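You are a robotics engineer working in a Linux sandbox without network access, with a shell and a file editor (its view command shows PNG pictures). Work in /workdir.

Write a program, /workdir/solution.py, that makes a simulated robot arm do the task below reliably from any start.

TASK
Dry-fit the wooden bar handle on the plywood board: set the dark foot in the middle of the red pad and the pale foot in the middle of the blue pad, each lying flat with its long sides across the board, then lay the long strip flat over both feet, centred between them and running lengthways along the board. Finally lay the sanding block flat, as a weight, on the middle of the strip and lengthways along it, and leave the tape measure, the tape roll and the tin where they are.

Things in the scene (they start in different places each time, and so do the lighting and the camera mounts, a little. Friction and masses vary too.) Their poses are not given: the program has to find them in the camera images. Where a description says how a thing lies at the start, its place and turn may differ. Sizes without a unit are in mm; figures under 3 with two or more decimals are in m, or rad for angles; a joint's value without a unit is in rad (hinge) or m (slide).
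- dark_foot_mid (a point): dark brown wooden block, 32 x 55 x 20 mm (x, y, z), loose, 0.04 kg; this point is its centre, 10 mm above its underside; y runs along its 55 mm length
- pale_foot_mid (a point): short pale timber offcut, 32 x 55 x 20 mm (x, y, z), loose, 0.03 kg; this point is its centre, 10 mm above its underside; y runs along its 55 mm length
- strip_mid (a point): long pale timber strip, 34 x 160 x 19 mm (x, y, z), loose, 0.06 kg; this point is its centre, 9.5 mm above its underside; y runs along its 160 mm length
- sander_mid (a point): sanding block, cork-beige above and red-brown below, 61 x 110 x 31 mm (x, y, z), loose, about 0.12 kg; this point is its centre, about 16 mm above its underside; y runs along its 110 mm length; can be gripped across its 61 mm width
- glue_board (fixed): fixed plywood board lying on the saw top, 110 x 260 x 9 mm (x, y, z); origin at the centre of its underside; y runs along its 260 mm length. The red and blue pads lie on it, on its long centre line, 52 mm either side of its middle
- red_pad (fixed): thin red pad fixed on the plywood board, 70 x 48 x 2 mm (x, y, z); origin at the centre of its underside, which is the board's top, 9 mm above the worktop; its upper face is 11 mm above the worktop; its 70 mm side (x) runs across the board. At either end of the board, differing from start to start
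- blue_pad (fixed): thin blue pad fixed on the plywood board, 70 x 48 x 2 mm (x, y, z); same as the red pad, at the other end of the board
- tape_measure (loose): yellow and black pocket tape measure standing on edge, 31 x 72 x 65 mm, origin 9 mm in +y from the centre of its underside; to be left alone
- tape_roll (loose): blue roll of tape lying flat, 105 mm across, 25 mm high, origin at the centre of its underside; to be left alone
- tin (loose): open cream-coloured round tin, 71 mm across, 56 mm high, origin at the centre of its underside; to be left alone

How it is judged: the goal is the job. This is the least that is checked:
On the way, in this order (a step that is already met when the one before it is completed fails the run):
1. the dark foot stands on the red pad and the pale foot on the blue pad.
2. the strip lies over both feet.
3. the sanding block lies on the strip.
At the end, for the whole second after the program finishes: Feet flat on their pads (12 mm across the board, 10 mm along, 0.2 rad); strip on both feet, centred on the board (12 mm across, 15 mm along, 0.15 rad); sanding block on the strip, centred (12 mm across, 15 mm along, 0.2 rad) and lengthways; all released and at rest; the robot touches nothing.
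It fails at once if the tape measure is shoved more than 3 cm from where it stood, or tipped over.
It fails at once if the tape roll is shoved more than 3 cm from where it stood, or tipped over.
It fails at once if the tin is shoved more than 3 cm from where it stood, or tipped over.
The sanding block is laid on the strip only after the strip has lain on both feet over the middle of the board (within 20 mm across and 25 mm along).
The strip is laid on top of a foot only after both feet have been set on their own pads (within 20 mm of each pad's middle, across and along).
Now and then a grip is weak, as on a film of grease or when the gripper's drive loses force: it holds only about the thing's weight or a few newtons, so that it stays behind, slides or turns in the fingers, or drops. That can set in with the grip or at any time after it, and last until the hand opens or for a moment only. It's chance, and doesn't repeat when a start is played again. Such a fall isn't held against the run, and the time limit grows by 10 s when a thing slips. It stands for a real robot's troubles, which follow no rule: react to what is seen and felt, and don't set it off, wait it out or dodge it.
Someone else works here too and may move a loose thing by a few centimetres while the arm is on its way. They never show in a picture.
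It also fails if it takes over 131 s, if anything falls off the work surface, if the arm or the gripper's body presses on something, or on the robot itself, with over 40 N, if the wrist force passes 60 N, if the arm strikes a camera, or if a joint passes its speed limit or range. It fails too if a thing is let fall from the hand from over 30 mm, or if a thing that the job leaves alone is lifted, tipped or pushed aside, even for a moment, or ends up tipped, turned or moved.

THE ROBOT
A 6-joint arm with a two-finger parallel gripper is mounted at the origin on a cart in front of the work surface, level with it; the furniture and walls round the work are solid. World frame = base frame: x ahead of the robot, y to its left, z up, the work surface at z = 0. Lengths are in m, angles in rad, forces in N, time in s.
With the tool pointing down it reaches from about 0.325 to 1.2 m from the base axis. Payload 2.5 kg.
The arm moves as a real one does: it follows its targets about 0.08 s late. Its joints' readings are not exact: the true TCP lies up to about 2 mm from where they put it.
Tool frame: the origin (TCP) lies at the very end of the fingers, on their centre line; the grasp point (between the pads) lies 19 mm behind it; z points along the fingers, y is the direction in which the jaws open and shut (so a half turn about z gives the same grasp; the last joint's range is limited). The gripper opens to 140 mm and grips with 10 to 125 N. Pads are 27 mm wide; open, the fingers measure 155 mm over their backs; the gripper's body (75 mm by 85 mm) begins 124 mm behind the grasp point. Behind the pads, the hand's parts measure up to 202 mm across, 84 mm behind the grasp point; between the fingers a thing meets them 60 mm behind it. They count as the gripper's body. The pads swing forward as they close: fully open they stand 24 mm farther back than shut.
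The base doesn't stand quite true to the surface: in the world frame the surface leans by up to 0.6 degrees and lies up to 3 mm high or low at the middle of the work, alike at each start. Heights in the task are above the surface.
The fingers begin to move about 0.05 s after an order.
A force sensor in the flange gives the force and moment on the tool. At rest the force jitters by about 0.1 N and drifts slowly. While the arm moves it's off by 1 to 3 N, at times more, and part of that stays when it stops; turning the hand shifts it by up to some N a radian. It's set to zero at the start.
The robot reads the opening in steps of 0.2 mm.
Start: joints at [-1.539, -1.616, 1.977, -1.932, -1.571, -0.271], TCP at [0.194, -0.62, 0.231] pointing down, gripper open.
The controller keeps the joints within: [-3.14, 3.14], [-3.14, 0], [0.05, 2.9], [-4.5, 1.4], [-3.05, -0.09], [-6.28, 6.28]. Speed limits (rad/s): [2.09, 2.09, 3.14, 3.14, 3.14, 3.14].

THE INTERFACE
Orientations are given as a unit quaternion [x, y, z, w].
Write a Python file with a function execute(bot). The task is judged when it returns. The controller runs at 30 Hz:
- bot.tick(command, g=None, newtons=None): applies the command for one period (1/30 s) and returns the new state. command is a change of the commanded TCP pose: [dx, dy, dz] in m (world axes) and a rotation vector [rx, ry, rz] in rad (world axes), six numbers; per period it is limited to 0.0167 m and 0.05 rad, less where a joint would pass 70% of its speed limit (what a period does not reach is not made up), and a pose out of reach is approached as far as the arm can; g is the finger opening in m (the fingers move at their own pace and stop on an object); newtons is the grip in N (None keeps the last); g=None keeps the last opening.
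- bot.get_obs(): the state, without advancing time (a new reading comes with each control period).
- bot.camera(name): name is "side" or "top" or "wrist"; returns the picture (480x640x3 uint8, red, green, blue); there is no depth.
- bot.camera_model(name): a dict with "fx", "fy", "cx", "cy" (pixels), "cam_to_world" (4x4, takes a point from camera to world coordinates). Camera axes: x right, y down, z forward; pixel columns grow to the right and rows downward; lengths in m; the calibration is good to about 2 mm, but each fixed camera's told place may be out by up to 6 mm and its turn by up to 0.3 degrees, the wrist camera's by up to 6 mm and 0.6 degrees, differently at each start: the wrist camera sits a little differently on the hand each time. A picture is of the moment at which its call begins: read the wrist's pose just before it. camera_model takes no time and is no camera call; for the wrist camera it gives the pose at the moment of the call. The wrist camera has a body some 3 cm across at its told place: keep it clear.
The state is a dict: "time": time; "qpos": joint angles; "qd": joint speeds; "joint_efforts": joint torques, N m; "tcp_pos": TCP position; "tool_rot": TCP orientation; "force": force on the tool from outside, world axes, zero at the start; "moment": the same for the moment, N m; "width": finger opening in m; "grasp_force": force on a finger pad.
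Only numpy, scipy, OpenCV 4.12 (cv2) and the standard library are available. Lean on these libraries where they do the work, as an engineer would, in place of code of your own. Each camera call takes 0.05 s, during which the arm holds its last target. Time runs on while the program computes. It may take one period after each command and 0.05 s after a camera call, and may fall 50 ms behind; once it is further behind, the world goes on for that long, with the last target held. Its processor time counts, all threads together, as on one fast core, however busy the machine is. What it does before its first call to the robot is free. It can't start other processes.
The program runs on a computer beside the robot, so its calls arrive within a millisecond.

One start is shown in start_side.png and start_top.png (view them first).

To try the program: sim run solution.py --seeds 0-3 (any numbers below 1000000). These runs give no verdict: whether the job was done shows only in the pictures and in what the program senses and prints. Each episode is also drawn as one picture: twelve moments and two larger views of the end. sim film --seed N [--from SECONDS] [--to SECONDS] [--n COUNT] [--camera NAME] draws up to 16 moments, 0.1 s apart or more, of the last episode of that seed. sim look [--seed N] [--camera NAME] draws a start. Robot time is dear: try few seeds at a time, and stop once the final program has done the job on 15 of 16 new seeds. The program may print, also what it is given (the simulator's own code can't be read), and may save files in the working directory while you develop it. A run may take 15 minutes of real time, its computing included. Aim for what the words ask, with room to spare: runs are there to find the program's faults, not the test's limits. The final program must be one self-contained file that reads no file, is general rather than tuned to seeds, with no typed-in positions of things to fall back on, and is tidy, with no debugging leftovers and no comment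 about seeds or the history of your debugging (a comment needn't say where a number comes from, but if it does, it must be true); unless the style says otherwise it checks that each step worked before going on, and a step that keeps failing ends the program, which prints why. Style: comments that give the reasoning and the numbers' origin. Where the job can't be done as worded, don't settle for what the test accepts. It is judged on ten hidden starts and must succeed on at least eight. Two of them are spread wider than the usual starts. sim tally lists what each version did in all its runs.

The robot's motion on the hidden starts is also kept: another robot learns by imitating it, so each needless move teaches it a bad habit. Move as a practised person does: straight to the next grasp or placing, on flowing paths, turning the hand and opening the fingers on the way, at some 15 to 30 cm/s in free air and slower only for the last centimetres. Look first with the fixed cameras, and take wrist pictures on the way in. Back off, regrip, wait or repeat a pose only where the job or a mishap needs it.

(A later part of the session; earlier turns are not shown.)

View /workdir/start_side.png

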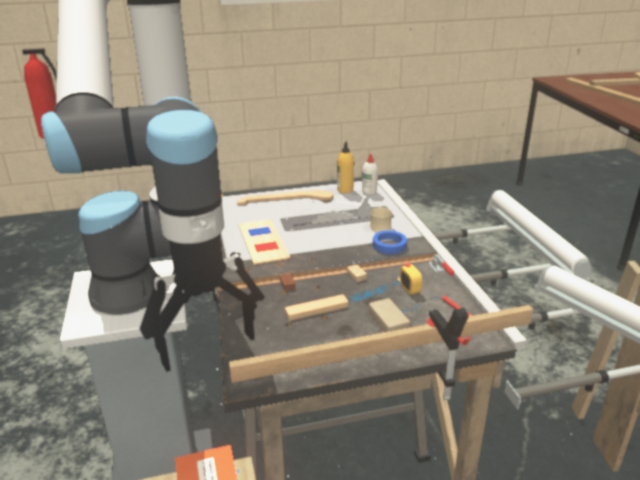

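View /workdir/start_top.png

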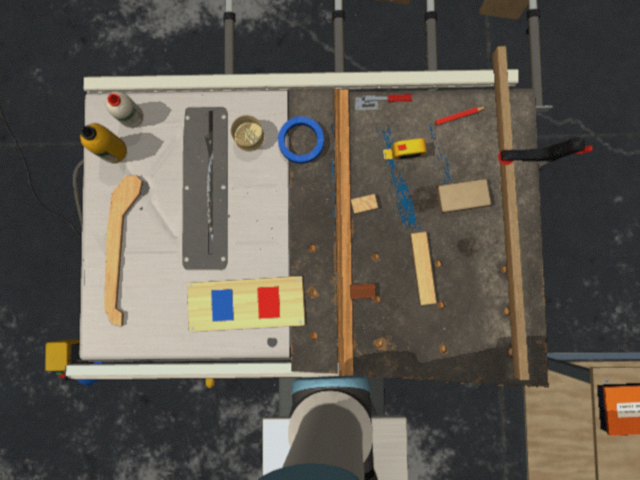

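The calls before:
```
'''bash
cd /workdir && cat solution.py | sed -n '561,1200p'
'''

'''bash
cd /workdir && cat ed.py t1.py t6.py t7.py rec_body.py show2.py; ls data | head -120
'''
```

```text
        line = start[:2] + np.outer(done, move[:2])
        radius = np.linalg.norm(line, axis=1)
        inside = min(NEAREST, radius[0], radius[-1]) - radius.min()
        if inside > 0:                                  # bow the path away from the base
            outward = line[radius.argmin()] / radius.min()
            steps[:, :2] += np.outer(np.diff(np.sin(np.pi * done)), outward * inside)
        # In its first three periods a stroke covers only 1.5 mm, so it may begin that early.
        self.add(steps, np.argmax(self.heights() >= min(clear, self.heights().max())) - 3)

        arrival = np.flatnonzero(self.way_left() > 0.003).max(initial=-1) + 1
        if self.queue[:, 2].min() < 0:                  # already sinking: go on if there is time
            if arrival == 0 or self.heights()[arrival] >= floor:
                if abs(goal[2] - self.end[2]) < 0.001:
                    return
            self.brake([2])
            self.rise(floor if arrival else 0)
        drop = self.end[2] - goal[2]
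        shares = stroke(drop, SINK_SPEED, 0.25, 0.45)
        above_floor = np.count_nonzero(self.end[2] - drop * shares.cumsum() >= floor)
        risen = np.flatnonzero(self.queue[:, 2] > 0).max(initial=0) - 3
        self.add(np.outer(shares, [0, 0, -drop, 0]), max(arrival - above_floor, risen))

    def lean(self, angle, shift):
        """Turn about the tool's x axis while the fingertips move by `shift` (x, y, z)."""
        shares = stroke(angle, 0.8, 0.3, 0.3)
        self.add(np.outer(shares, [*shift, 0]))
        for share in shares:
            self.tick(share * angle)

    def finish_softly(self):
        """Run the queue out unless something pushes up on the hand; say whether it did."""
        free = self.state["force"][2]
        while len(self.queue):
            self.tick()
            if self.state["force"][2] - free > TOUCH:
                # The target runs ahead of the arm; taking it back takes the pressure off.
                ahead = self.state["tcp_pos"][2] - surface(self.pose) - self.pose[2]
                self.queue = np.array([[0, 0, max(ahead, 0), 0]])
                self.tick()
                return True
            free += 0.2 * (self.state["force"][2] - free)       # follow the sensor's drift
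        return False

    def open(self, opening):
        self.load, self.opening = None, opening
        for _ in range(RATE):
            self.tick()
            if self.state["width"] > opening - 0.006:
                return

    def close(self):
        """Shut the fingers until they stop; say whether they have built up their force."""
        self.opening = 0.0
        widths = []
        for _ in range(RATE):
            self.tick()
            widths.append(self.state["width"])
            stopped = len(widths) > 4 and widths[-3] - widths[-1] < 0.0005
            if stopped and self.state["grasp_force"] > 0.6 * GRIP:
                return True
            if len(widths) > 8 and widths[-7] - widths[-1] < 0.0005:
                break
        return False


# ==== The job ==================================================================================

class Job:
    def __init__(self, bot):
        self.bot, self.arm = bot, Arm(bot)
        self.board = Board("board", (*BOARD[:2], PAD_TOP), None)
        across = np.pi / 2
        self.parts = [      # in the order of stacking
            Part("dark foot", FOOT, DARK_WOOD, seat=(PAD_OFFSET, across), seat_base=PAD_TOP),
            Part("pale foot", FOOT, PALE_WOOD, seat=(-PAD_OFFSET, across), seat_base=PAD_TOP),
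            Part("strip", STRIP, PALE_WOOD, seat_base=PAD_TOP + FOOT[2]),
            Part("sanding block", SANDER, CORK, seat_base=PAD_TOP + FOOT[2] + STRIP[2])]
        self.bystanders = []
        self.moves = dict.fromkeys(self.parts, 0)
        self.start = self.arm.pose[:3]
        self.mount = wrist_mount(bot)

    # ---- The map ------------------------------------------------------------------------------

    def others(self, part):
        things = [self.board, *self.parts, *self.bystanders]
        return [t for t in things if t.name != part.name and t.pose is not None]

    def rivals(self, part):
        """Things that a search could mistake for the part: those standing as high as it does."""
        return [t for t in self.others(part) if t.top > part.base + 0.012]

    def seat(self, part):
        along, turn = part.seat
        x, y = self.board.pose[:2] + along * axes(self.board.pose[2])[0]
        return replace(part, pose=np.array([x, y, self.board.pose[2] + turn]), base=part.seat_base,
                       size=part.flat_size, slope=LEVEL)

    @staticmethod
    def parking(part):
        """Where the part lay at first, which is known to be flat and roomy enough."""
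        return replace(part, pose=part.mapped, base=0.0, slope=LEVEL)

    def is_placed(self, part):
        seat = self.seat(part)
        return (np.abs(axes(seat.pose[2]) @ (part.pose - seat.pose)[:2]).max() < PLACED_WITHIN
                and abs(half_turn(part.pose[2] - seat.pose[2])) < PLACED_TURN
                and abs(part.base - seat.base) < 0.004 and part.size == part.flat_size)

    @staticmethod
    def let_down(part, supports, eye):
        """A part seen from `eye`, moved along the line of sight until it rests, perhaps leaning."""
        # Its height decides where it is, and where it is decides what it rests on: two rounds.
        for _ in range(2):
            points = part.footprint(0.005)
            ground = np.max([t.top * (t.distance(points) < -0.002) for t in supports], 0)
            # Of the planes that clear the ground everywhere, the lowest under its middle.
            terms = np.column_stack([np.ones(len(points)), points - part.pose[:2]])
            base, *slope = linprog([1, 0, 0], -terms, -ground, bounds=(None, None)).x
            zoom = (eye[2] - base - part.size[2]) / (eye[2] - part.top)
            pose = np.append(eye[:2] + zoom * (part.pose[:2] - eye[:2]), part.pose[2])
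            part = replace(part, pose=pose, base=base, slope=tuple(slope))
        return part

    def height_around(self, part):
        """The height at which fingertips clear the part and whatever stands near it."""
        near = [t.top for t in self.others(part) if t.gap(part) < 0.05]
        return max([part.top, *near]) + 0.010

    # ---- Looking ------------------------------------------------------------------------------

    def top_view(self):
        model = self.bot.camera_model("top")
        return View(self.bot.camera("top"), model, np.array(model["cam_to_world"]), 0.002)

    def wrist_view(self):
        model, pose = self.bot.camera_model("wrist"), tool_frame(self.bot.get_obs()) @ self.mount
        return View(self.bot.camera("wrist"), model, pose, 0.0013)

    def map_table(self):
        plan = Plan(self.top_view(), TABLE[0] - 0.08, TABLE[1] + 0.08, FOOT[2])

        def locate(thing, others=()):
            score, thing.pose = plan.find(thing, *TABLE, others)
            if score < LIKELY:
                raise Failure(f"the {thing.name} is not in view")
            return thing

        red, blue = (locate(Thing(name, PAD, colour, base=BOARD[2])).pose[:2]
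                     for name, colour in (("red pad", RED), ("blue pad", BLUE)))
        if abs(np.linalg.norm(red - blue) - 2 * PAD_OFFSET) > 0.012:
            raise Failure("the red and blue patches in view are not the board's pads")
        self.board.pose = np.append((red + blue) / 2, np.arctan2(*(red - blue)[::-1]))

        self.bystanders = [t for t in [plan.find_tape_measure()] if t]
        # The fence is sought where it crosses the middle of the table, in its right-hand 15 cm.
        right = np.array([TABLE[:, 0].mean(), TABLE[0, 1]]) + [[0, 0], [0, 0.15]]
        for thing, corners in ((Thing("tape roll", TAPE_ROLL, None, round=True), TABLE),
                               (Thing("tin", TIN, PALE_WOOD, round=True), TABLE),
                               (Bar("fence", FENCE, PALE_WOOD), right)):
            score, thing.pose = plan.find(thing, *corners, self.others(thing), turn=0.1)
            if score > LIKELY:
                self.bystanders.append(thing)

        # The long parts first: the end of the strip would pass for three sides of a foot.
        dark, pale, strip, sander = self.parts
        for part in (strip, sander):
            locate(part, self.others(part))
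        # The feet are told apart by comparing them, as shadow can bring their hues close.
        feet = [locate(Thing("first foot", FOOT, ANY_WOOD), self.others(dark))]
        feet.append(locate(Thing("second foot", FOOT, ANY_WOOD), self.others(dark) + feet))
        feet.sort(key=lambda f: plan.colour_at(f.footprint(), f.top).mean(0) @ [0.25, -1, 0])
        dark.pose, pale.pose = feet[0].pose, feet[1].pose
        for thing in (self.board, *self.parts, *self.bystanders):
            thing.mapped = thing.pose

    def note(self, thing, pose):
        """Enter a wrist sighting in the map."""
        thing.pose, thing.seen_close, thing.doubtful = pose, True, False
        # The top camera may be 13 mm out (6 mm, and 0.3 degrees at 1.35 m), much alike over the
        # table. A smaller difference than that also corrects all that only it has seen.
        shift = (pose - thing.mapped) * [1, 1, 0]
        if np.linalg.norm(shift) < 0.013:
            for other in self.others(thing):
                if not other.seen_close:
                    other.pose = other.mapped + shift

    def spot(self, view, part, needed=FAIR):
        """Update a part that lies within a few centimetres of its place in the map, if seen."""
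        plan = view.around(part, NUDGE)
        score, pose = plan.track(part, 0.003, 0.03)
        if score < PERFECT:
            plan.ignore([self.board])
            far_score, far_pose = plan.track(part, NUDGE, 0.5, self.rivals(part))
            if far_score > 1.1 * score:
                score, pose = far_score, far_pose
        if score < CLEAR and part.size == STRIP and self.is_placed(part):
            # Against the board the strip's ends can all but vanish, while its long sides show
            # well where they cross the pads. They give all but its place along its length.
            sides = Bar(part.name, STRIP, part.colour, pose=part.pose, base=part.base)
            sides_score, sides_pose = view.around(sides, 0.02, GRAIN).track(sides, 0.02, 0.2)
            if sides_score > LIKELY:
                along = axes(part.pose[2])[0]
                sides_pose[:2] -= along * (along @ (sides_pose - part.pose)[:2])
                self.note(part, sides_pose)
                return True
        if score > needed:
            self.note(part, pose)
        return score > needed

    def spot_neighbours(self, view, part):
        """Update the parts near enough to another to be in the fingers' way."""
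        for other in self.parts:
            if not other.seen_close and other.gap(part) < 0.04:
                score, pose = view.around(other, 0.035).track(other, 0.035, 0.2, [part])
                if score > CLEAR:
                    self.note(other, pose)

    def spot_board(self, view):
        score, pose = view.around(self.board, 0.016).track(self.board, 0.016, 0.04)
        if score > 0.8 * LIKELY:        # the hand always hides some of its edges
            self.note(self.board, pose)

    def seek(self, view, part, low, high, needed):
        """Look for a part that may have fallen: at any yaw, on any side and on anything."""
        plan = Plan(view, low - 0.1, high + 0.1, part.flat_size[2])
        width, length, height = part.flat_size
        colour = CORK if part.flat_size == SANDER else part.colour
        ways = [(part.flat_size, colour), ((height, length, width), colour)]
        if part.flat_size == FOOT:      # only a foot is stubby enough to land on its end
            ways.append(((height, width, length), colour))
        if part.flat_size == SANDER:    # upside down it lies just as flat and weighs the same
            ways.insert(1, (SANDER, SANDPAPER))
        supports = [t for t in self.others(part) if t not in self.bystanders]
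        plan.ignore(supports)
        middle, reach = (low + high) / 2, np.linalg.norm(high - low) / 2
        levels = {0.0} | {round(t.top, 2) for t in supports if t.distance(middle) < reach}
        best_score, best = needed, None
        for size, colour in ways:
            for level in levels:
                guess = replace(part, size=size, colour=colour, base=level, slope=LEVEL)
                for score, pose in plan.candidates(guess, low, high, self.rivals(guess)):
                    if score < 0.8 * LIKELY:
                        continue
                    lying = self.let_down(replace(guess, pose=pose), supports, view.eye)
                    score, lying.pose = plan.track(lying, 0.008, 0.06)
                    score *= 1.0 if size == part.flat_size else 0.75    # most falls end flat
                    if score > best_score:
                        best_score, best = score, lying
            if best_score > PERFECT:
                break
        if best:
            part.size, part.colour, part.doubtful = best.size, best.colour, False
            part.pose, part.base, part.slope = best.pose, best.base, best.slope
        return best is not None

    # ---- Moving a part ------------------------------------------------------------------------

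    @staticmethod
    def fit_hand(part, near, pose, span, margin, tips):
        """For one grasp: the tips' height that clears what it can, and the room still lacking."""
        def covered(width, reach):      # by both sides of the hand, between open and shut
            lane = span / 2 + np.linspace(0.003, margin + reach, 6)
            return pose[:2] + grid(spread(width / 2, 0.007), np.append(lane, -lane)) @ axes(pose[2])

        fingers = covered(FINGER_WIDTH, FINGER_THICKNESS)
        knuckles = covered(FINGER_WIDTH + 0.024, KNUCKLE_REACH + 0.007)     # with room to spare
        z, lacking = tips, 0.0
        for thing in near:
            # The fingers thicken upwards, so tall things need more room beside them.
            taper = 0.25 * max(thing.top - tips - 0.03, 0)
            for room, clearing in ((thing.distance(fingers).min() - taper, thing.top + 0.004),
                                   (thing.distance(knuckles).min(), thing.top - KNUCKLE_HEIGHT)):
                if clearing > part.top - 0.005:
                    lacking = max(lacking, 0.006 - room)
                elif room < 0.005:      # low enough to stay above it and still grip
                    z = max(z, clearing)
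        return z, lacking

    def plan_grasp(self, part):
        """The most central and roomy grasp that keeps the fingers off the neighbours."""
        width, length, _ = part.size
        near = [t for t in self.others(part) if t.gap(part) < 0.08]
        # A part on its side is taken by its top, which leaves room to lean it over.
        tips = part.base + TIP_HEIGHT if part.size == part.flat_size else part.top - 0.012
        options = [(0.0, width, shift) for shift in spread(max(length / 2 - 0.035, 0.006), 0.01)]
        if length < FULL_OPENING - 2 * MARGIN and part.size == part.flat_size:
            options.append((np.pi / 2, length, 0.0))
        best_cost, best = np.inf, None
        for turn, span, shift in options:
            middle = part.pose[:2] + shift * axes(part.pose[2])[0]
            for margin in (MARGIN, 0.009, 0.005):
                flat_pose = np.append(middle, part.pose[2] + turn)
                z, lacking = self.fit_hand(part, near, flat_pose, span, margin, tips)
                # Room matters most, then a wide opening, then a deep grip, then balance.
                cost = (5 * lacking + 1.5 * (MARGIN - margin) + (z - tips) + 0.25 * abs(shift)
                        + 0.015 * bool(turn))
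                if cost < best_cost:
                    pose = np.array([*middle, z, self.arm.nearest_yaw(part.pose[2] + turn)])
                    best_cost, best = cost, Grasp(pose, span + 2 * margin, span, turn)
        return best

    def set_off(self, goal, floor):
        """Queue an arc over everything to a hand pose; return the height that frees the hand."""
        arm = self.arm
        fingers = Thing("fingers", (0.12, 0.04, 0), None, pose=arm.pose[[0, 1, 3]])
        clear = self.height_around(arm.load or fingers)
        if np.hypot(*(goal - arm.pose)[:2]) < 0.04:     # a small correction needs no high arc
            floor = max(clear, goal[2] + 0.015)
            arm.rise(floor + 0.02)
        else:
            arm.rise(max(CRUISE, clear + 0.01, floor + 0.01))
        arm.head_for(goal, clear, floor)
        return clear

    def reach(self, part):
        """Bring the open fingers down around a part, steering by wrist pictures on the way."""
        arm = self.arm
        grasp = self.plan_grasp(part)
        grasp.pose[3] = arm.reachable_yaw(grasp.pose[:2], grasp.pose[3])
        clear = self.set_off(grasp.pose, max(FLOOR, part.top + 0.04))
        arm.run(until=lambda: arm.pose[2] >= clear or arm.way_left()[0] < SLOWED)
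        arm.opening = grasp.opening
        arm.run(until=lambda: arm.way_left()[0] < SLOWED)
        for look in range(5):
            view, before = self.wrist_view(), part.pose
            # Less is asked at first, when a finger may hide much of a part that has been moved,
            # and of wood that lies on the board.
            if not self.spot(view, part, LIKELY if look == 0 or part.base > 0.005 else FAIR):
                raise Lost(part, part.pose, "not seen on the way in")
            if look == 0:
                self.spot_neighbours(view, part)
            grasp = self.plan_grasp(part)
            arm.opening = grasp.opening
            jump = np.hypot(*(part.pose - before)[:2])
            floor = self.height_around(part) if jump > MARGIN else part.top + 0.01
            arm.head_for(grasp.pose, 0, floor)
            # Someone may move the part, so it must be seen in the same place twice, the second
            # time as late as still leaves room to stop above it.
            if look > 0 and jump < 0.004:
                break
            arm.run(until=lambda: arm.pose[2] < part.top + 0.035 and arm.way_left()[0] < 0.004)
        else:
            raise Lost(part, part.pose, "seen in a new place in every picture")
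        if arm.finish_softly():
            raise Lost(part, part.pose, "a finger met something on the way down")
        return grasp

    def pick(self, part):
        """Grip a part, checking by the fingers' force and opening that it is held as planned."""
        arm = self.arm
        grasp = self.reach(part)
        if not arm.close() and arm.state["width"] > grasp.width / 2:
            print(f"{part.name}: the grip feels weak; gripping again")
            arm.open(grasp.opening)
            arm.close()
        if abs(arm.state["width"] - grasp.width) > 0.005:
            width = arm.state["width"]
            arm.open(grasp.opening)
            raise Lost(part, part.pose, f"the fingers shut at {1000 * width:.0f} mm")
        arm.load, arm.askew = part, np.hypot(*part.slope) > 0.03
        return grasp

    def place(self, part, grasp, target):
        """Carry the part to `target(part)`, set it down by feel, and check it from above."""
        arm = self.arm
        grip_height = grasp.pose[2] - part.base
        offset = axes(arm.pose[3]) @ (part.pose[:2] - arm.pose[:2])     # of its middle, in the hand
        yaw = arm.reachable_yaw(target(part).pose[:2], target(part).pose[2] + grasp.turn)

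        def hand_pose(above):
            goal = target(part)     # asked afresh, as the board's place in the map improves
            turned = yaw + half_turn(goal.pose[2] + grasp.turn - yaw)
            x, y = goal.pose[:2] - offset @ axes(turned)
            return np.array([x, y, goal.base + grip_height + above, turned])

        floor = grip_height + self.height_around(target(part)) + 0.02 * arm.askew
        self.set_off(hand_pose(0.002), floor)
        arm.run(until=lambda: arm.way_left()[0] < SLOWED)
        if not self.board.seen_close:
            self.spot_board(self.wrist_view())
            arm.head_for(hand_pose(0.002), 0, floor - 0.015)

        # The arc ends 2 mm short and flows into a creep that stops at the touch. It goes at most
        # 2.5 mm too deep, so that the fingertips stay clear even if the part slides up in them.
        if arm.askew:                   # a part that hangs low touches early: creep from higher
            arm.head_for(hand_pose(0.012), 0, floor - 0.015)
        depth = arm.end[2] - hand_pose(-0.0025)[2]
        creep = np.outer(stroke(depth, CREEP_SPEED, 0.05, 0.05), [0, 0, -depth, 0])
        arm.add(creep, len(arm.queue) - 4)
        arm.finish_softly()

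        part.pose, part.base, part.slope = target(part).pose, target(part).base, LEVEL
        # The stack stands free, but a parking place may have close neighbours.
        arm.open(grasp.width + (2 * MARGIN if target == self.seat else MARGIN))
        arm.rise(max(CRUISE, part.top + 0.035))
        arm.run(until=lambda: arm.pose[2] > part.top + 0.008)
        view = self.wrist_view()
        if part.base == PAD_TOP:        # the closest, steadiest view of the pads that there is
            self.spot_board(view)
        if not self.spot(view, part):
            raise Lost(part, part.pose, "not seen where it was set down")

    # ---- Mishaps ------------------------------------------------------------------------------

    def look_over(self, xy):
        """Hold the open hand high over a place, where it hides little, and take a picture."""
        arm = self.arm
        arm.rise(LOOKOUT)
        arm.head_for(np.array([*xy, LOOKOUT, arm.end[3]]), FLOOR, 0)
        arm.run(until=lambda: arm.pose[2] > FLOOR)
        arm.opening = 0.12
        arm.run()
        arm.hold(0.1)
        return self.wrist_view()

    def search_for(self, part, near):
        """Find a part again: from over the likely place, or else with the top camera."""
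        view = self.look_over(near)
        if self.board.distance(near) < 0.05:
            self.spot_board(view)
        for other in self.parts[::-1]:      # first the neighbours, which it may be lying on
            if other is not part and other.doubtful:
                self.spot(view, other, LIKELY)
        if self.is_placed(part) and self.spot(view, part) and self.is_placed(part):
            return
        if any(self.seek(view, part, near - reach, near + reach, FAIR) for reach in (0.11, 0.2)):
            return
        # Where it started, the arm hides none of the table. Over so large an area, clutter
        # somewhere scores well, so more is asked of a match.
        arm = self.arm
        arm.rise(self.start[2])
        arm.head_for(np.append(self.start, arm.reachable_yaw(self.start, arm.end[3])), FLOOR, 0)
        arm.run()
        arm.hold(0.1)
        if not self.seek(self.top_view(), part, *TABLE, 0.95):
            raise Failure(f"the {part.name} is lost: no camera shows it")

    def recover(self, lost):
        """Stop, find the lost part again, and mark what its fall may have disturbed."""
        arm, part = self.arm, lost.part
        arm.brake()
        arm.opening = max(arm.opening, part.size[0] + 2 * MARGIN)
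        if np.linalg.norm(lost.near - part.pose[:2]) < 0.02:    # it has probably stayed put
            arm.rise(part.top + 0.045)
            arm.run()
            if self.spot(self.wrist_view(), part, CLEAR):
                return
        for other in self.parts:
            if other is not part and self.is_placed(other) and other.distance(lost.near) < 0.12:
                other.doubtful = True
        self.search_for(part, lost.near)

    def lay_flat(self, part):
        """Take a part that stands on its side or end to a free spot, lean it over and let go.

        Each part is past its balance at a lean of 32 degrees or less.
        """
        arm, lean = self.arm, np.radians(43)
        grasp = self.pick(part)
        thick, _, tall = part.size
        sides = (1, -1)                 # leaning to the hand's left or right
        if part.flat_size == SANDER:    # its red face must go down
            plan = self.wrist_view().around(part, 0)
            edge = grid(spread(0.04, 0.01), [0.38 * thick])
            sides = [max(sides, key=lambda side: plan.colour_at(
                part.pose[:2] + side * edge @ axes(arm.pose[3]), part.top)[:, 1].mean())]

        def cost(choice):
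            xy, yaw, side = choice
            way = side * axes(yaw)[1]
            # What the leaning hand and the falling part cover, and where the wrist then is.
            swept = Thing("hand", (0.17, max(part.size[1], 0.05), 0), None,
                          pose=np.append(xy + 0.06 * way, yaw))
            room = min(t.gap(swept) for t in self.others(part))
            wrist = xy + 0.2 * way
            outside = np.linalg.norm(wrist - wrist.clip(*ROOM_TO_LEAN))
            return (10 * (max(0.015 - room, 0) + outside)
                    + np.linalg.norm(xy - arm.pose[:2]) + 0.1 * abs(yaw - arm.pose[3]))

        spots = [p.mapped[:2] for p in self.parts] + [part.pose[:2]]
        yaws = [arm.reachable_yaw(arm.pose[:2], arm.pose[3] + turn) for turn in spread(1.5, 0.4)]
        xy, yaw, side = min(product(spots, yaws, sides), key=cost)
        way = side * axes(yaw)[1]
        grip_height = grasp.pose[2] - part.base
        self.set_off(np.array([*xy, grip_height + 0.02, yaw]), grip_height + FLOOR)
        arm.run()
        # Leant over, its lower edge ends 3 mm above the table.
        low = grip_height * np.cos(lean) + thick / 2 * np.sin(lean) + 0.003
        arm.load = None                 # a slip from here on must not leave the hand leaning
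        arm.lean(-side * lean, [0, 0, low - arm.pose[2]])
        arm.opening = thick + 0.005     # no wider: the lower finger opens towards the table
        arm.hold(0.25)
        back = 0.04 * np.array([*(np.sin(lean) * way), np.cos(lean), 0])    # along the fingers
        arm.add(np.outer(stroke(0.04, 0.1, 0.2, 0.2), back))
        arm.run()
        arm.lean(side * lean, [0, 0, LOOKOUT - arm.pose[2]])
        self.search_for(part, xy + way * 0.01)

    def lying_on(self, thing):
        """The topmost part that lies over a thing, if any."""
        above = [p for p in self.parts if p is not thing and p.gap(thing) < -0.002
                 and p.top > thing.top + 0.004 and p.base > thing.base + 0.002]
        return max(above, key=lambda p: p.top, default=None)

    def in_the_way_of(self, part):
        """The topmost part that covers this one, or comes later and takes up its seat."""
        later = self.parts[self.parts.index(part) + 1:]
        seat = self.seat(part)
        blocker = self.lying_on(part) or next(
            (p for p in later if p.gap(seat) < 0.005 and p.top > seat.base), None)
        return blocker and (self.lying_on(blocker) or blocker)

    # ---- The order of work --------------------------------------------------------------------

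    def step(self):
        """Do the next thing that the stack needs; False when it needs nothing."""
        for part in self.parts:
            cover = self.lying_on(part)
            if part.doubtful and cover and self.is_placed(cover) and not cover.doubtful:
                part.doubtful = False       # what it carries has not moved
            if self.is_placed(part) and not part.doubtful:
                continue
            if part.doubtful and (not cover or cover.doubtful):
                self.search_for(cover or part, (cover or part).pose[:2])
                return True
            mover = self.in_the_way_of(part) or part
            self.moves[mover] += 1
            if self.moves[mover] > ATTEMPTS:
                raise Failure(f"the {mover.name} is not in place after {ATTEMPTS} attempts")
            if mover.size != mover.flat_size:
                print(f"{mover.name}: not lying flat; leaning it over")
                self.lay_flat(mover)
            elif mover is not part:
                print(f"{mover.name}: parking it to get at the {part.name}")
                self.place(mover, self.pick(mover), self.parking)
            else:
                self.place(part, self.pick(part), self.seat)
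            return True
        return False

    def run(self):
        self.map_table()
        while self.arm.state["time"] < TIME_LIMIT:
            try:
                if not self.step():
                    self.arm.run()
                    return
            except Lost as lost:
                print(lost)
                self.recover(lost)
        raise Failure("out of time")


def execute(bot):
    try:
        job = Job(bot)
        job.run()
        print("Done: all four parts were seen in place.")
        if job.parts[-1].colour == SANDPAPER:
            print("The sanding block turned over in a fall and lies red side up.")
    except Failure as failure:
        print(f"Stopped: {failure}.")
```

```text
s=open('solution.py').read()
def between(a,b,new):
    global s
    i=s.index(a);j=s.index(b,i);s=s[:i]+new+s[j:]
def rep(a,b):
    global s
    assert s.count(a)==1,(a,s.count(a));s=s.replace(a,b)
def save(): open('solution.py','w').write(s)
import pickle,cv2,numpy as np,time,sys,glob
import solution as S
class B:
    def __init__(s,d):s.d=d
    def get_obs(s):return s.d['obs']
    def camera(s,n):return s.d[n]
    def camera_model(s,n):return s.d[n+'_m']
np.set_printoptions(precision=2,suppress=True,linewidth=170)
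of=S.Plan.find;sc=[]
def f(v,t,*a,**k):
    t0=time.process_time();r=of(v,t,*a,**k);sc.append('%s %.2f/%d'%(t.name[:6],r[0],1e3*(time.process_time()-t0)));return r
S.Plan.find=f
ims=[];X=[]
files=sys.argv[1:] or [f'data/s{k}.pk' for k in range(24)]
for fn in files:
    d=pickle.load(open(fn,'rb'));sc.clear();t=time.process_time();j=S.Job(B(d));t1=time.process_time()
    told=np.linalg.inv(S.tool_frame(d['obs']))@d['wrist_m']['cam_to_world'];X.append((j.mount-told)[:3,3]*1e3)
    try:j.map_table()
    except S.Failure as e:print(e)
    print(fn[5:],'%.2f %.2f'%(t1-t,time.process_time()-t1),*sc)
    v=j.top_view();im=d['top'][:,:,::-1].copy()
    for i,th in enumerate([j.board,*j.parts,*j.bystanders]):
        if th.pose is None: continue
        p=th.outline(14)[0].reshape(-1,2)@S.axes(th.pose[2])+th.pose[:2];q=(np.c_[p,np.full(len(p),th.top)]-v.eye)@v.project.T
        for u in q[:,:2]/q[:,2:]: cv2.circle(im,tuple(int(round(a)) for a in u),0,[(0,255,0),(255,0,255),(255,255,0)][i%3],-1)
    ims.append(im[40:390,130:560])
print(np.mean(X,0),np.std(X,0))
while len(ims)%4:ims.append(ims[0]*0)
cv2.imwrite('a.png',np.vstack([np.hstack(ims[i:i+4]) for i in range(0,len(ims),4)]))
import pickle,cv2,numpy as np,time,sys,solution as S
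class B:
    def __init__(s,I):s.I=I;s.k=0
    def get_obs(s):return s.I[s.k][1]
    def camera_model(s,n):return s.I[s.k][2]
    def camera(s,n):s.k+=1;return s.I[s.k-1][3]
ims=[]
ot=S.Plan.track;SC=[]
def tr(s,th,*a):
    r=ot(s,th,*a);SC.append((round(float(r[0]),2),int(th.size[2]*1e3)));return r
S.Plan.track=tr
for a in sys.argv[1:]:
  k,pi,idx=a.split(':');T,I,L,M=pickle.load(open(f'data/r_{k}.pk','rb'))
  for i in map(int,idx.split(',')):
    b=B(I);j=S.Job(b);j.map_table();b.k=i;v=j.wrist_view();j.spot_board(v);part=j.parts[int(pi)]
    for p in j.parts[:int(pi)]: p.pose,p.base=j.seat(p).pose,p.seat_base
    near=I[i][1]['tcp_pos'][:2];SC.clear();t=time.process_time();ok=j.seek(v,part,near-.11,near+.11,.7)
    print(k,i,ok,part.size,round(part.base,3),np.round(part.slope,2),'%.2fs'%(time.process_time()-t),sorted(SC)[::-1][:7])
    im=v.image[:,:,::-1].copy()
    for r in part.rims(part.pose[2],14)[:2]:
        q=(r+[*part.pose[:2],0]-v.eye)@v.project.T
        for u in q[:,:2]/q[:,2:]: cv2.circle(im,tuple(int(round(a)) for a in u),0,(0,255,0),-1)
    ims.append(im[100:420,160:480])
while len(ims)%5:ims.append(ims[0]*0)
cv2.imwrite('a.png',np.vstack([np.hstack(ims[i:i+5]) for i in range(0,len(ims),5)]))
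import pickle,glob,numpy as np,solution as S
np.set_printoptions(precision=2,suppress=True)
C={}
for f in glob.glob('data/r_*'):
    T,I,L,M=pickle.load(open(f,'rb'))
    for n,o,m,im in I[2:]:
        if n!='wrist' or o['tcp_pos'][2]>.15: continue
        F=S.tool_frame(o);v=S.View(im,m,F@M,.0013);p=np.r_[F[:2,3],np.arctan2(F[1,0],F[0,0])]
        for nm,sz in (('foot',S.FOOT),('strip',S.STRIP),('sander',S.SANDER)):
            th=S.Thing(nm,sz,None,pose=p,base=0. if p[1]<.08 else {'foot':.011,'strip':.031,'sander':.05}[nm]);pl=v.around(th,.04);s,q=pl.track(th,.04,.2)
            if s>1.0:
                c=pl.colour_at(S.grid(*[[-0.3,0,0.3]]*2)*sz[1::-1]@S.axes(q[2])+q[:2],th.top);c=np.r_[np.median(c,0),np.percentile(c[:,1:],35,axis=0)]
                C.setdefault(nm if nm!='foot' else ('dark' if c[1]-.25*c[0]>.24 else 'pale'),[]).append(np.r_[c,int(f[7:11])])
for k,c in C.items():
    c=np.array(c);print(k,len(c));print(c[np.argsort(c[:,3])[:4]]);print(c[np.argsort(c[:,4])[:4]]);print(c.max(0))

# ---------------- development recorder ----------------
import pickle as _pk, os as _os, time as _time, traceback as _tb
class _Rec:
    def __init__(s,b): s.b=b;s.T=[];s.I=[];s.hook=None;s.job=None
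    def get_obs(s): return s.b.get_obs()
    def camera_model(s,n): return s.b.camera_model(n)
    def camera(s,n):
        o=s.b.get_obs();m=s.b.camera_model(n);im=s.b.camera(n);s.I.append((n,o,m,im));return im
    def tick(s,c,g=None,n=None):
        if s.hook: c,g,n=s.hook(s,c,g,n)
        o=s.b.tick(c,g,n);s.T.append([o['time'],*o['tcp_pos'],*o['force'],o['width'],o['grasp_force'],*c[:3],c[5],o['qpos'][5]]);return o
_LOG=[]
def execute(bot):
    r=_Rec(bot);r.hook=globals().get('_hook');ot=Plan.track;op=Job.plan_grasp;ofs=Arm.finish_softly
    def tr(s,th,reach,turn,others=()):
        sc,p=ot(s,th,reach,turn,others)
        _LOG.append('%5.1f %-13s r%2d s%.2f %s'%(bot.get_obs()['time'],th.name,reach*1e3,sc,None if p is None else np.round((p-th.pose)*1e3,1)));return sc,p
    Plan.track=tr
    def pg(s,part):
        g=op(s,part)
        if np.linalg.norm(g.pose[:2]-part.pose[:2])>1e-4 or g.turn or g.opening<g.width+.025 or g.pose[2]>part.base+.0061:_LOG.append('      grasp %s shift %.3f turn %.1f margin %.3f z %.3f'%(part.name,np.linalg.norm(g.pose[:2]-part.pose[:2]),g.turn,(g.opening-g.width)/2,g.pose[2]))
        return g
    Job.plan_grasp=pg
    j=Job(r);r.job=j
    try: j.run();print('Done')
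    except Failure as f: print('Stopped',f)
    except Exception: print(_tb.format_exc())
    print('final', *['%s%s'%(p.name[:2],np.round(np.r_[axes(j.board.pose[2])@(p.pose-j.seat(p).pose)[:2],half_turn(p.pose[2]-j.seat(p).pose[2])]*1e3,1)) for p in j.parts])
    T=np.array(r.T);w=T[(T[:,8]<8)&(T[:,8]>0.01)&(np.roll(T[:,8],1)>=8)&(np.roll(T[:,8],-2)>0.01),0]
    key='%04d'%(j.parts[2].mapped[0]*1e4);print('key',key,'weak?',np.round(w,1))
    if globals().get('_V'): print('\n'.join(_LOG))
    _pk.dump((T,r.I,_LOG,j.mount),open('/workdir/data/r_%s.pk'%key,'wb'))
import pickle,sys,cv2,numpy as np
k,t0,t1,out=sys.argv[1],float(sys.argv[2]),float(sys.argv[3]),sys.argv[4]
T,I,L,M=pickle.load(open(f'data/r_{k}.pk','rb'));t=0
for l in L:
    if l[:5].strip():t=float(l[:5])
    if t0<=t<=t1:print(l)
ims=[]
for i,(n,o,m,im) in enumerate(I):
    if t0<=o['time']<=t1 and len(ims)<12:
        im=im[:,:,::-1].copy();cv2.putText(im,'%s %d t=%.1f z=%.3f'%(k,i,o['time'],o['tcp_pos'][2]),(5,20),0,.7,(0,255,0),2);ims.append(cv2.resize(im,(480,360),interpolation=cv2.INTER_AREA))
while len(ims)%4:ims.append(ims[0]*0)
cv2.imwrite(out,np.vstack([np.hstack(ims[i:i+4]) for i in range(0,len(ims),4)]))
r_3470.pk
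r_3973.pk
r_4125.pk
r_4323.pk
r_4495.pk
r_4686.pk
r_4712.pk
r_4785.pk
r_4898.pk
r_5221.pk
r_5234.pk
r_5512.pk
r_5551.pk
r_5578.pk
r_5657.pk
r_5815.pk
r_6384.pk
r_6483.pk
r_6582.pk
r_6694.pk
s0.pk
s1.pk
s10.pk
s11.pk
s12.pk
s13.pk
s14.pk
s15.pk
s16.pk
s17.pk
s18.pk
s19.pk
s2.pk
s20.pk
s21.pk
s22.pk
s23.pk
s3.pk
s4.pk
s5.pk
s6.pk
s7.pk
s8.pk
s9.pk
t3914312.pk
t3944058.pk
t3949208.pk
t3953607.pk
t3983855.pk
t3991166.pk
t3997495.pk
t4011844.pk
t4013481.pk
t4028924.pk
t4074423.pk
t4098976.pk
t4111415.pk
t4141973.pk
t4146174.pk
t4159571.pk
t4165386.pk
t4170942.pk
t4177724.pk
t4192760.pk
t4199562.pk
t4208822.pk
t4224024.pk
t4235943.pk
t4239379.pk
t4247146.pk
t4274215.pk
t4290928.pk
t4295847.pk
t4300224.pk
t4308180.pk
t4327996.pk
v0_3914.pk
v0_4540.pk
v0_4770.pk
v0_5409.pk
```

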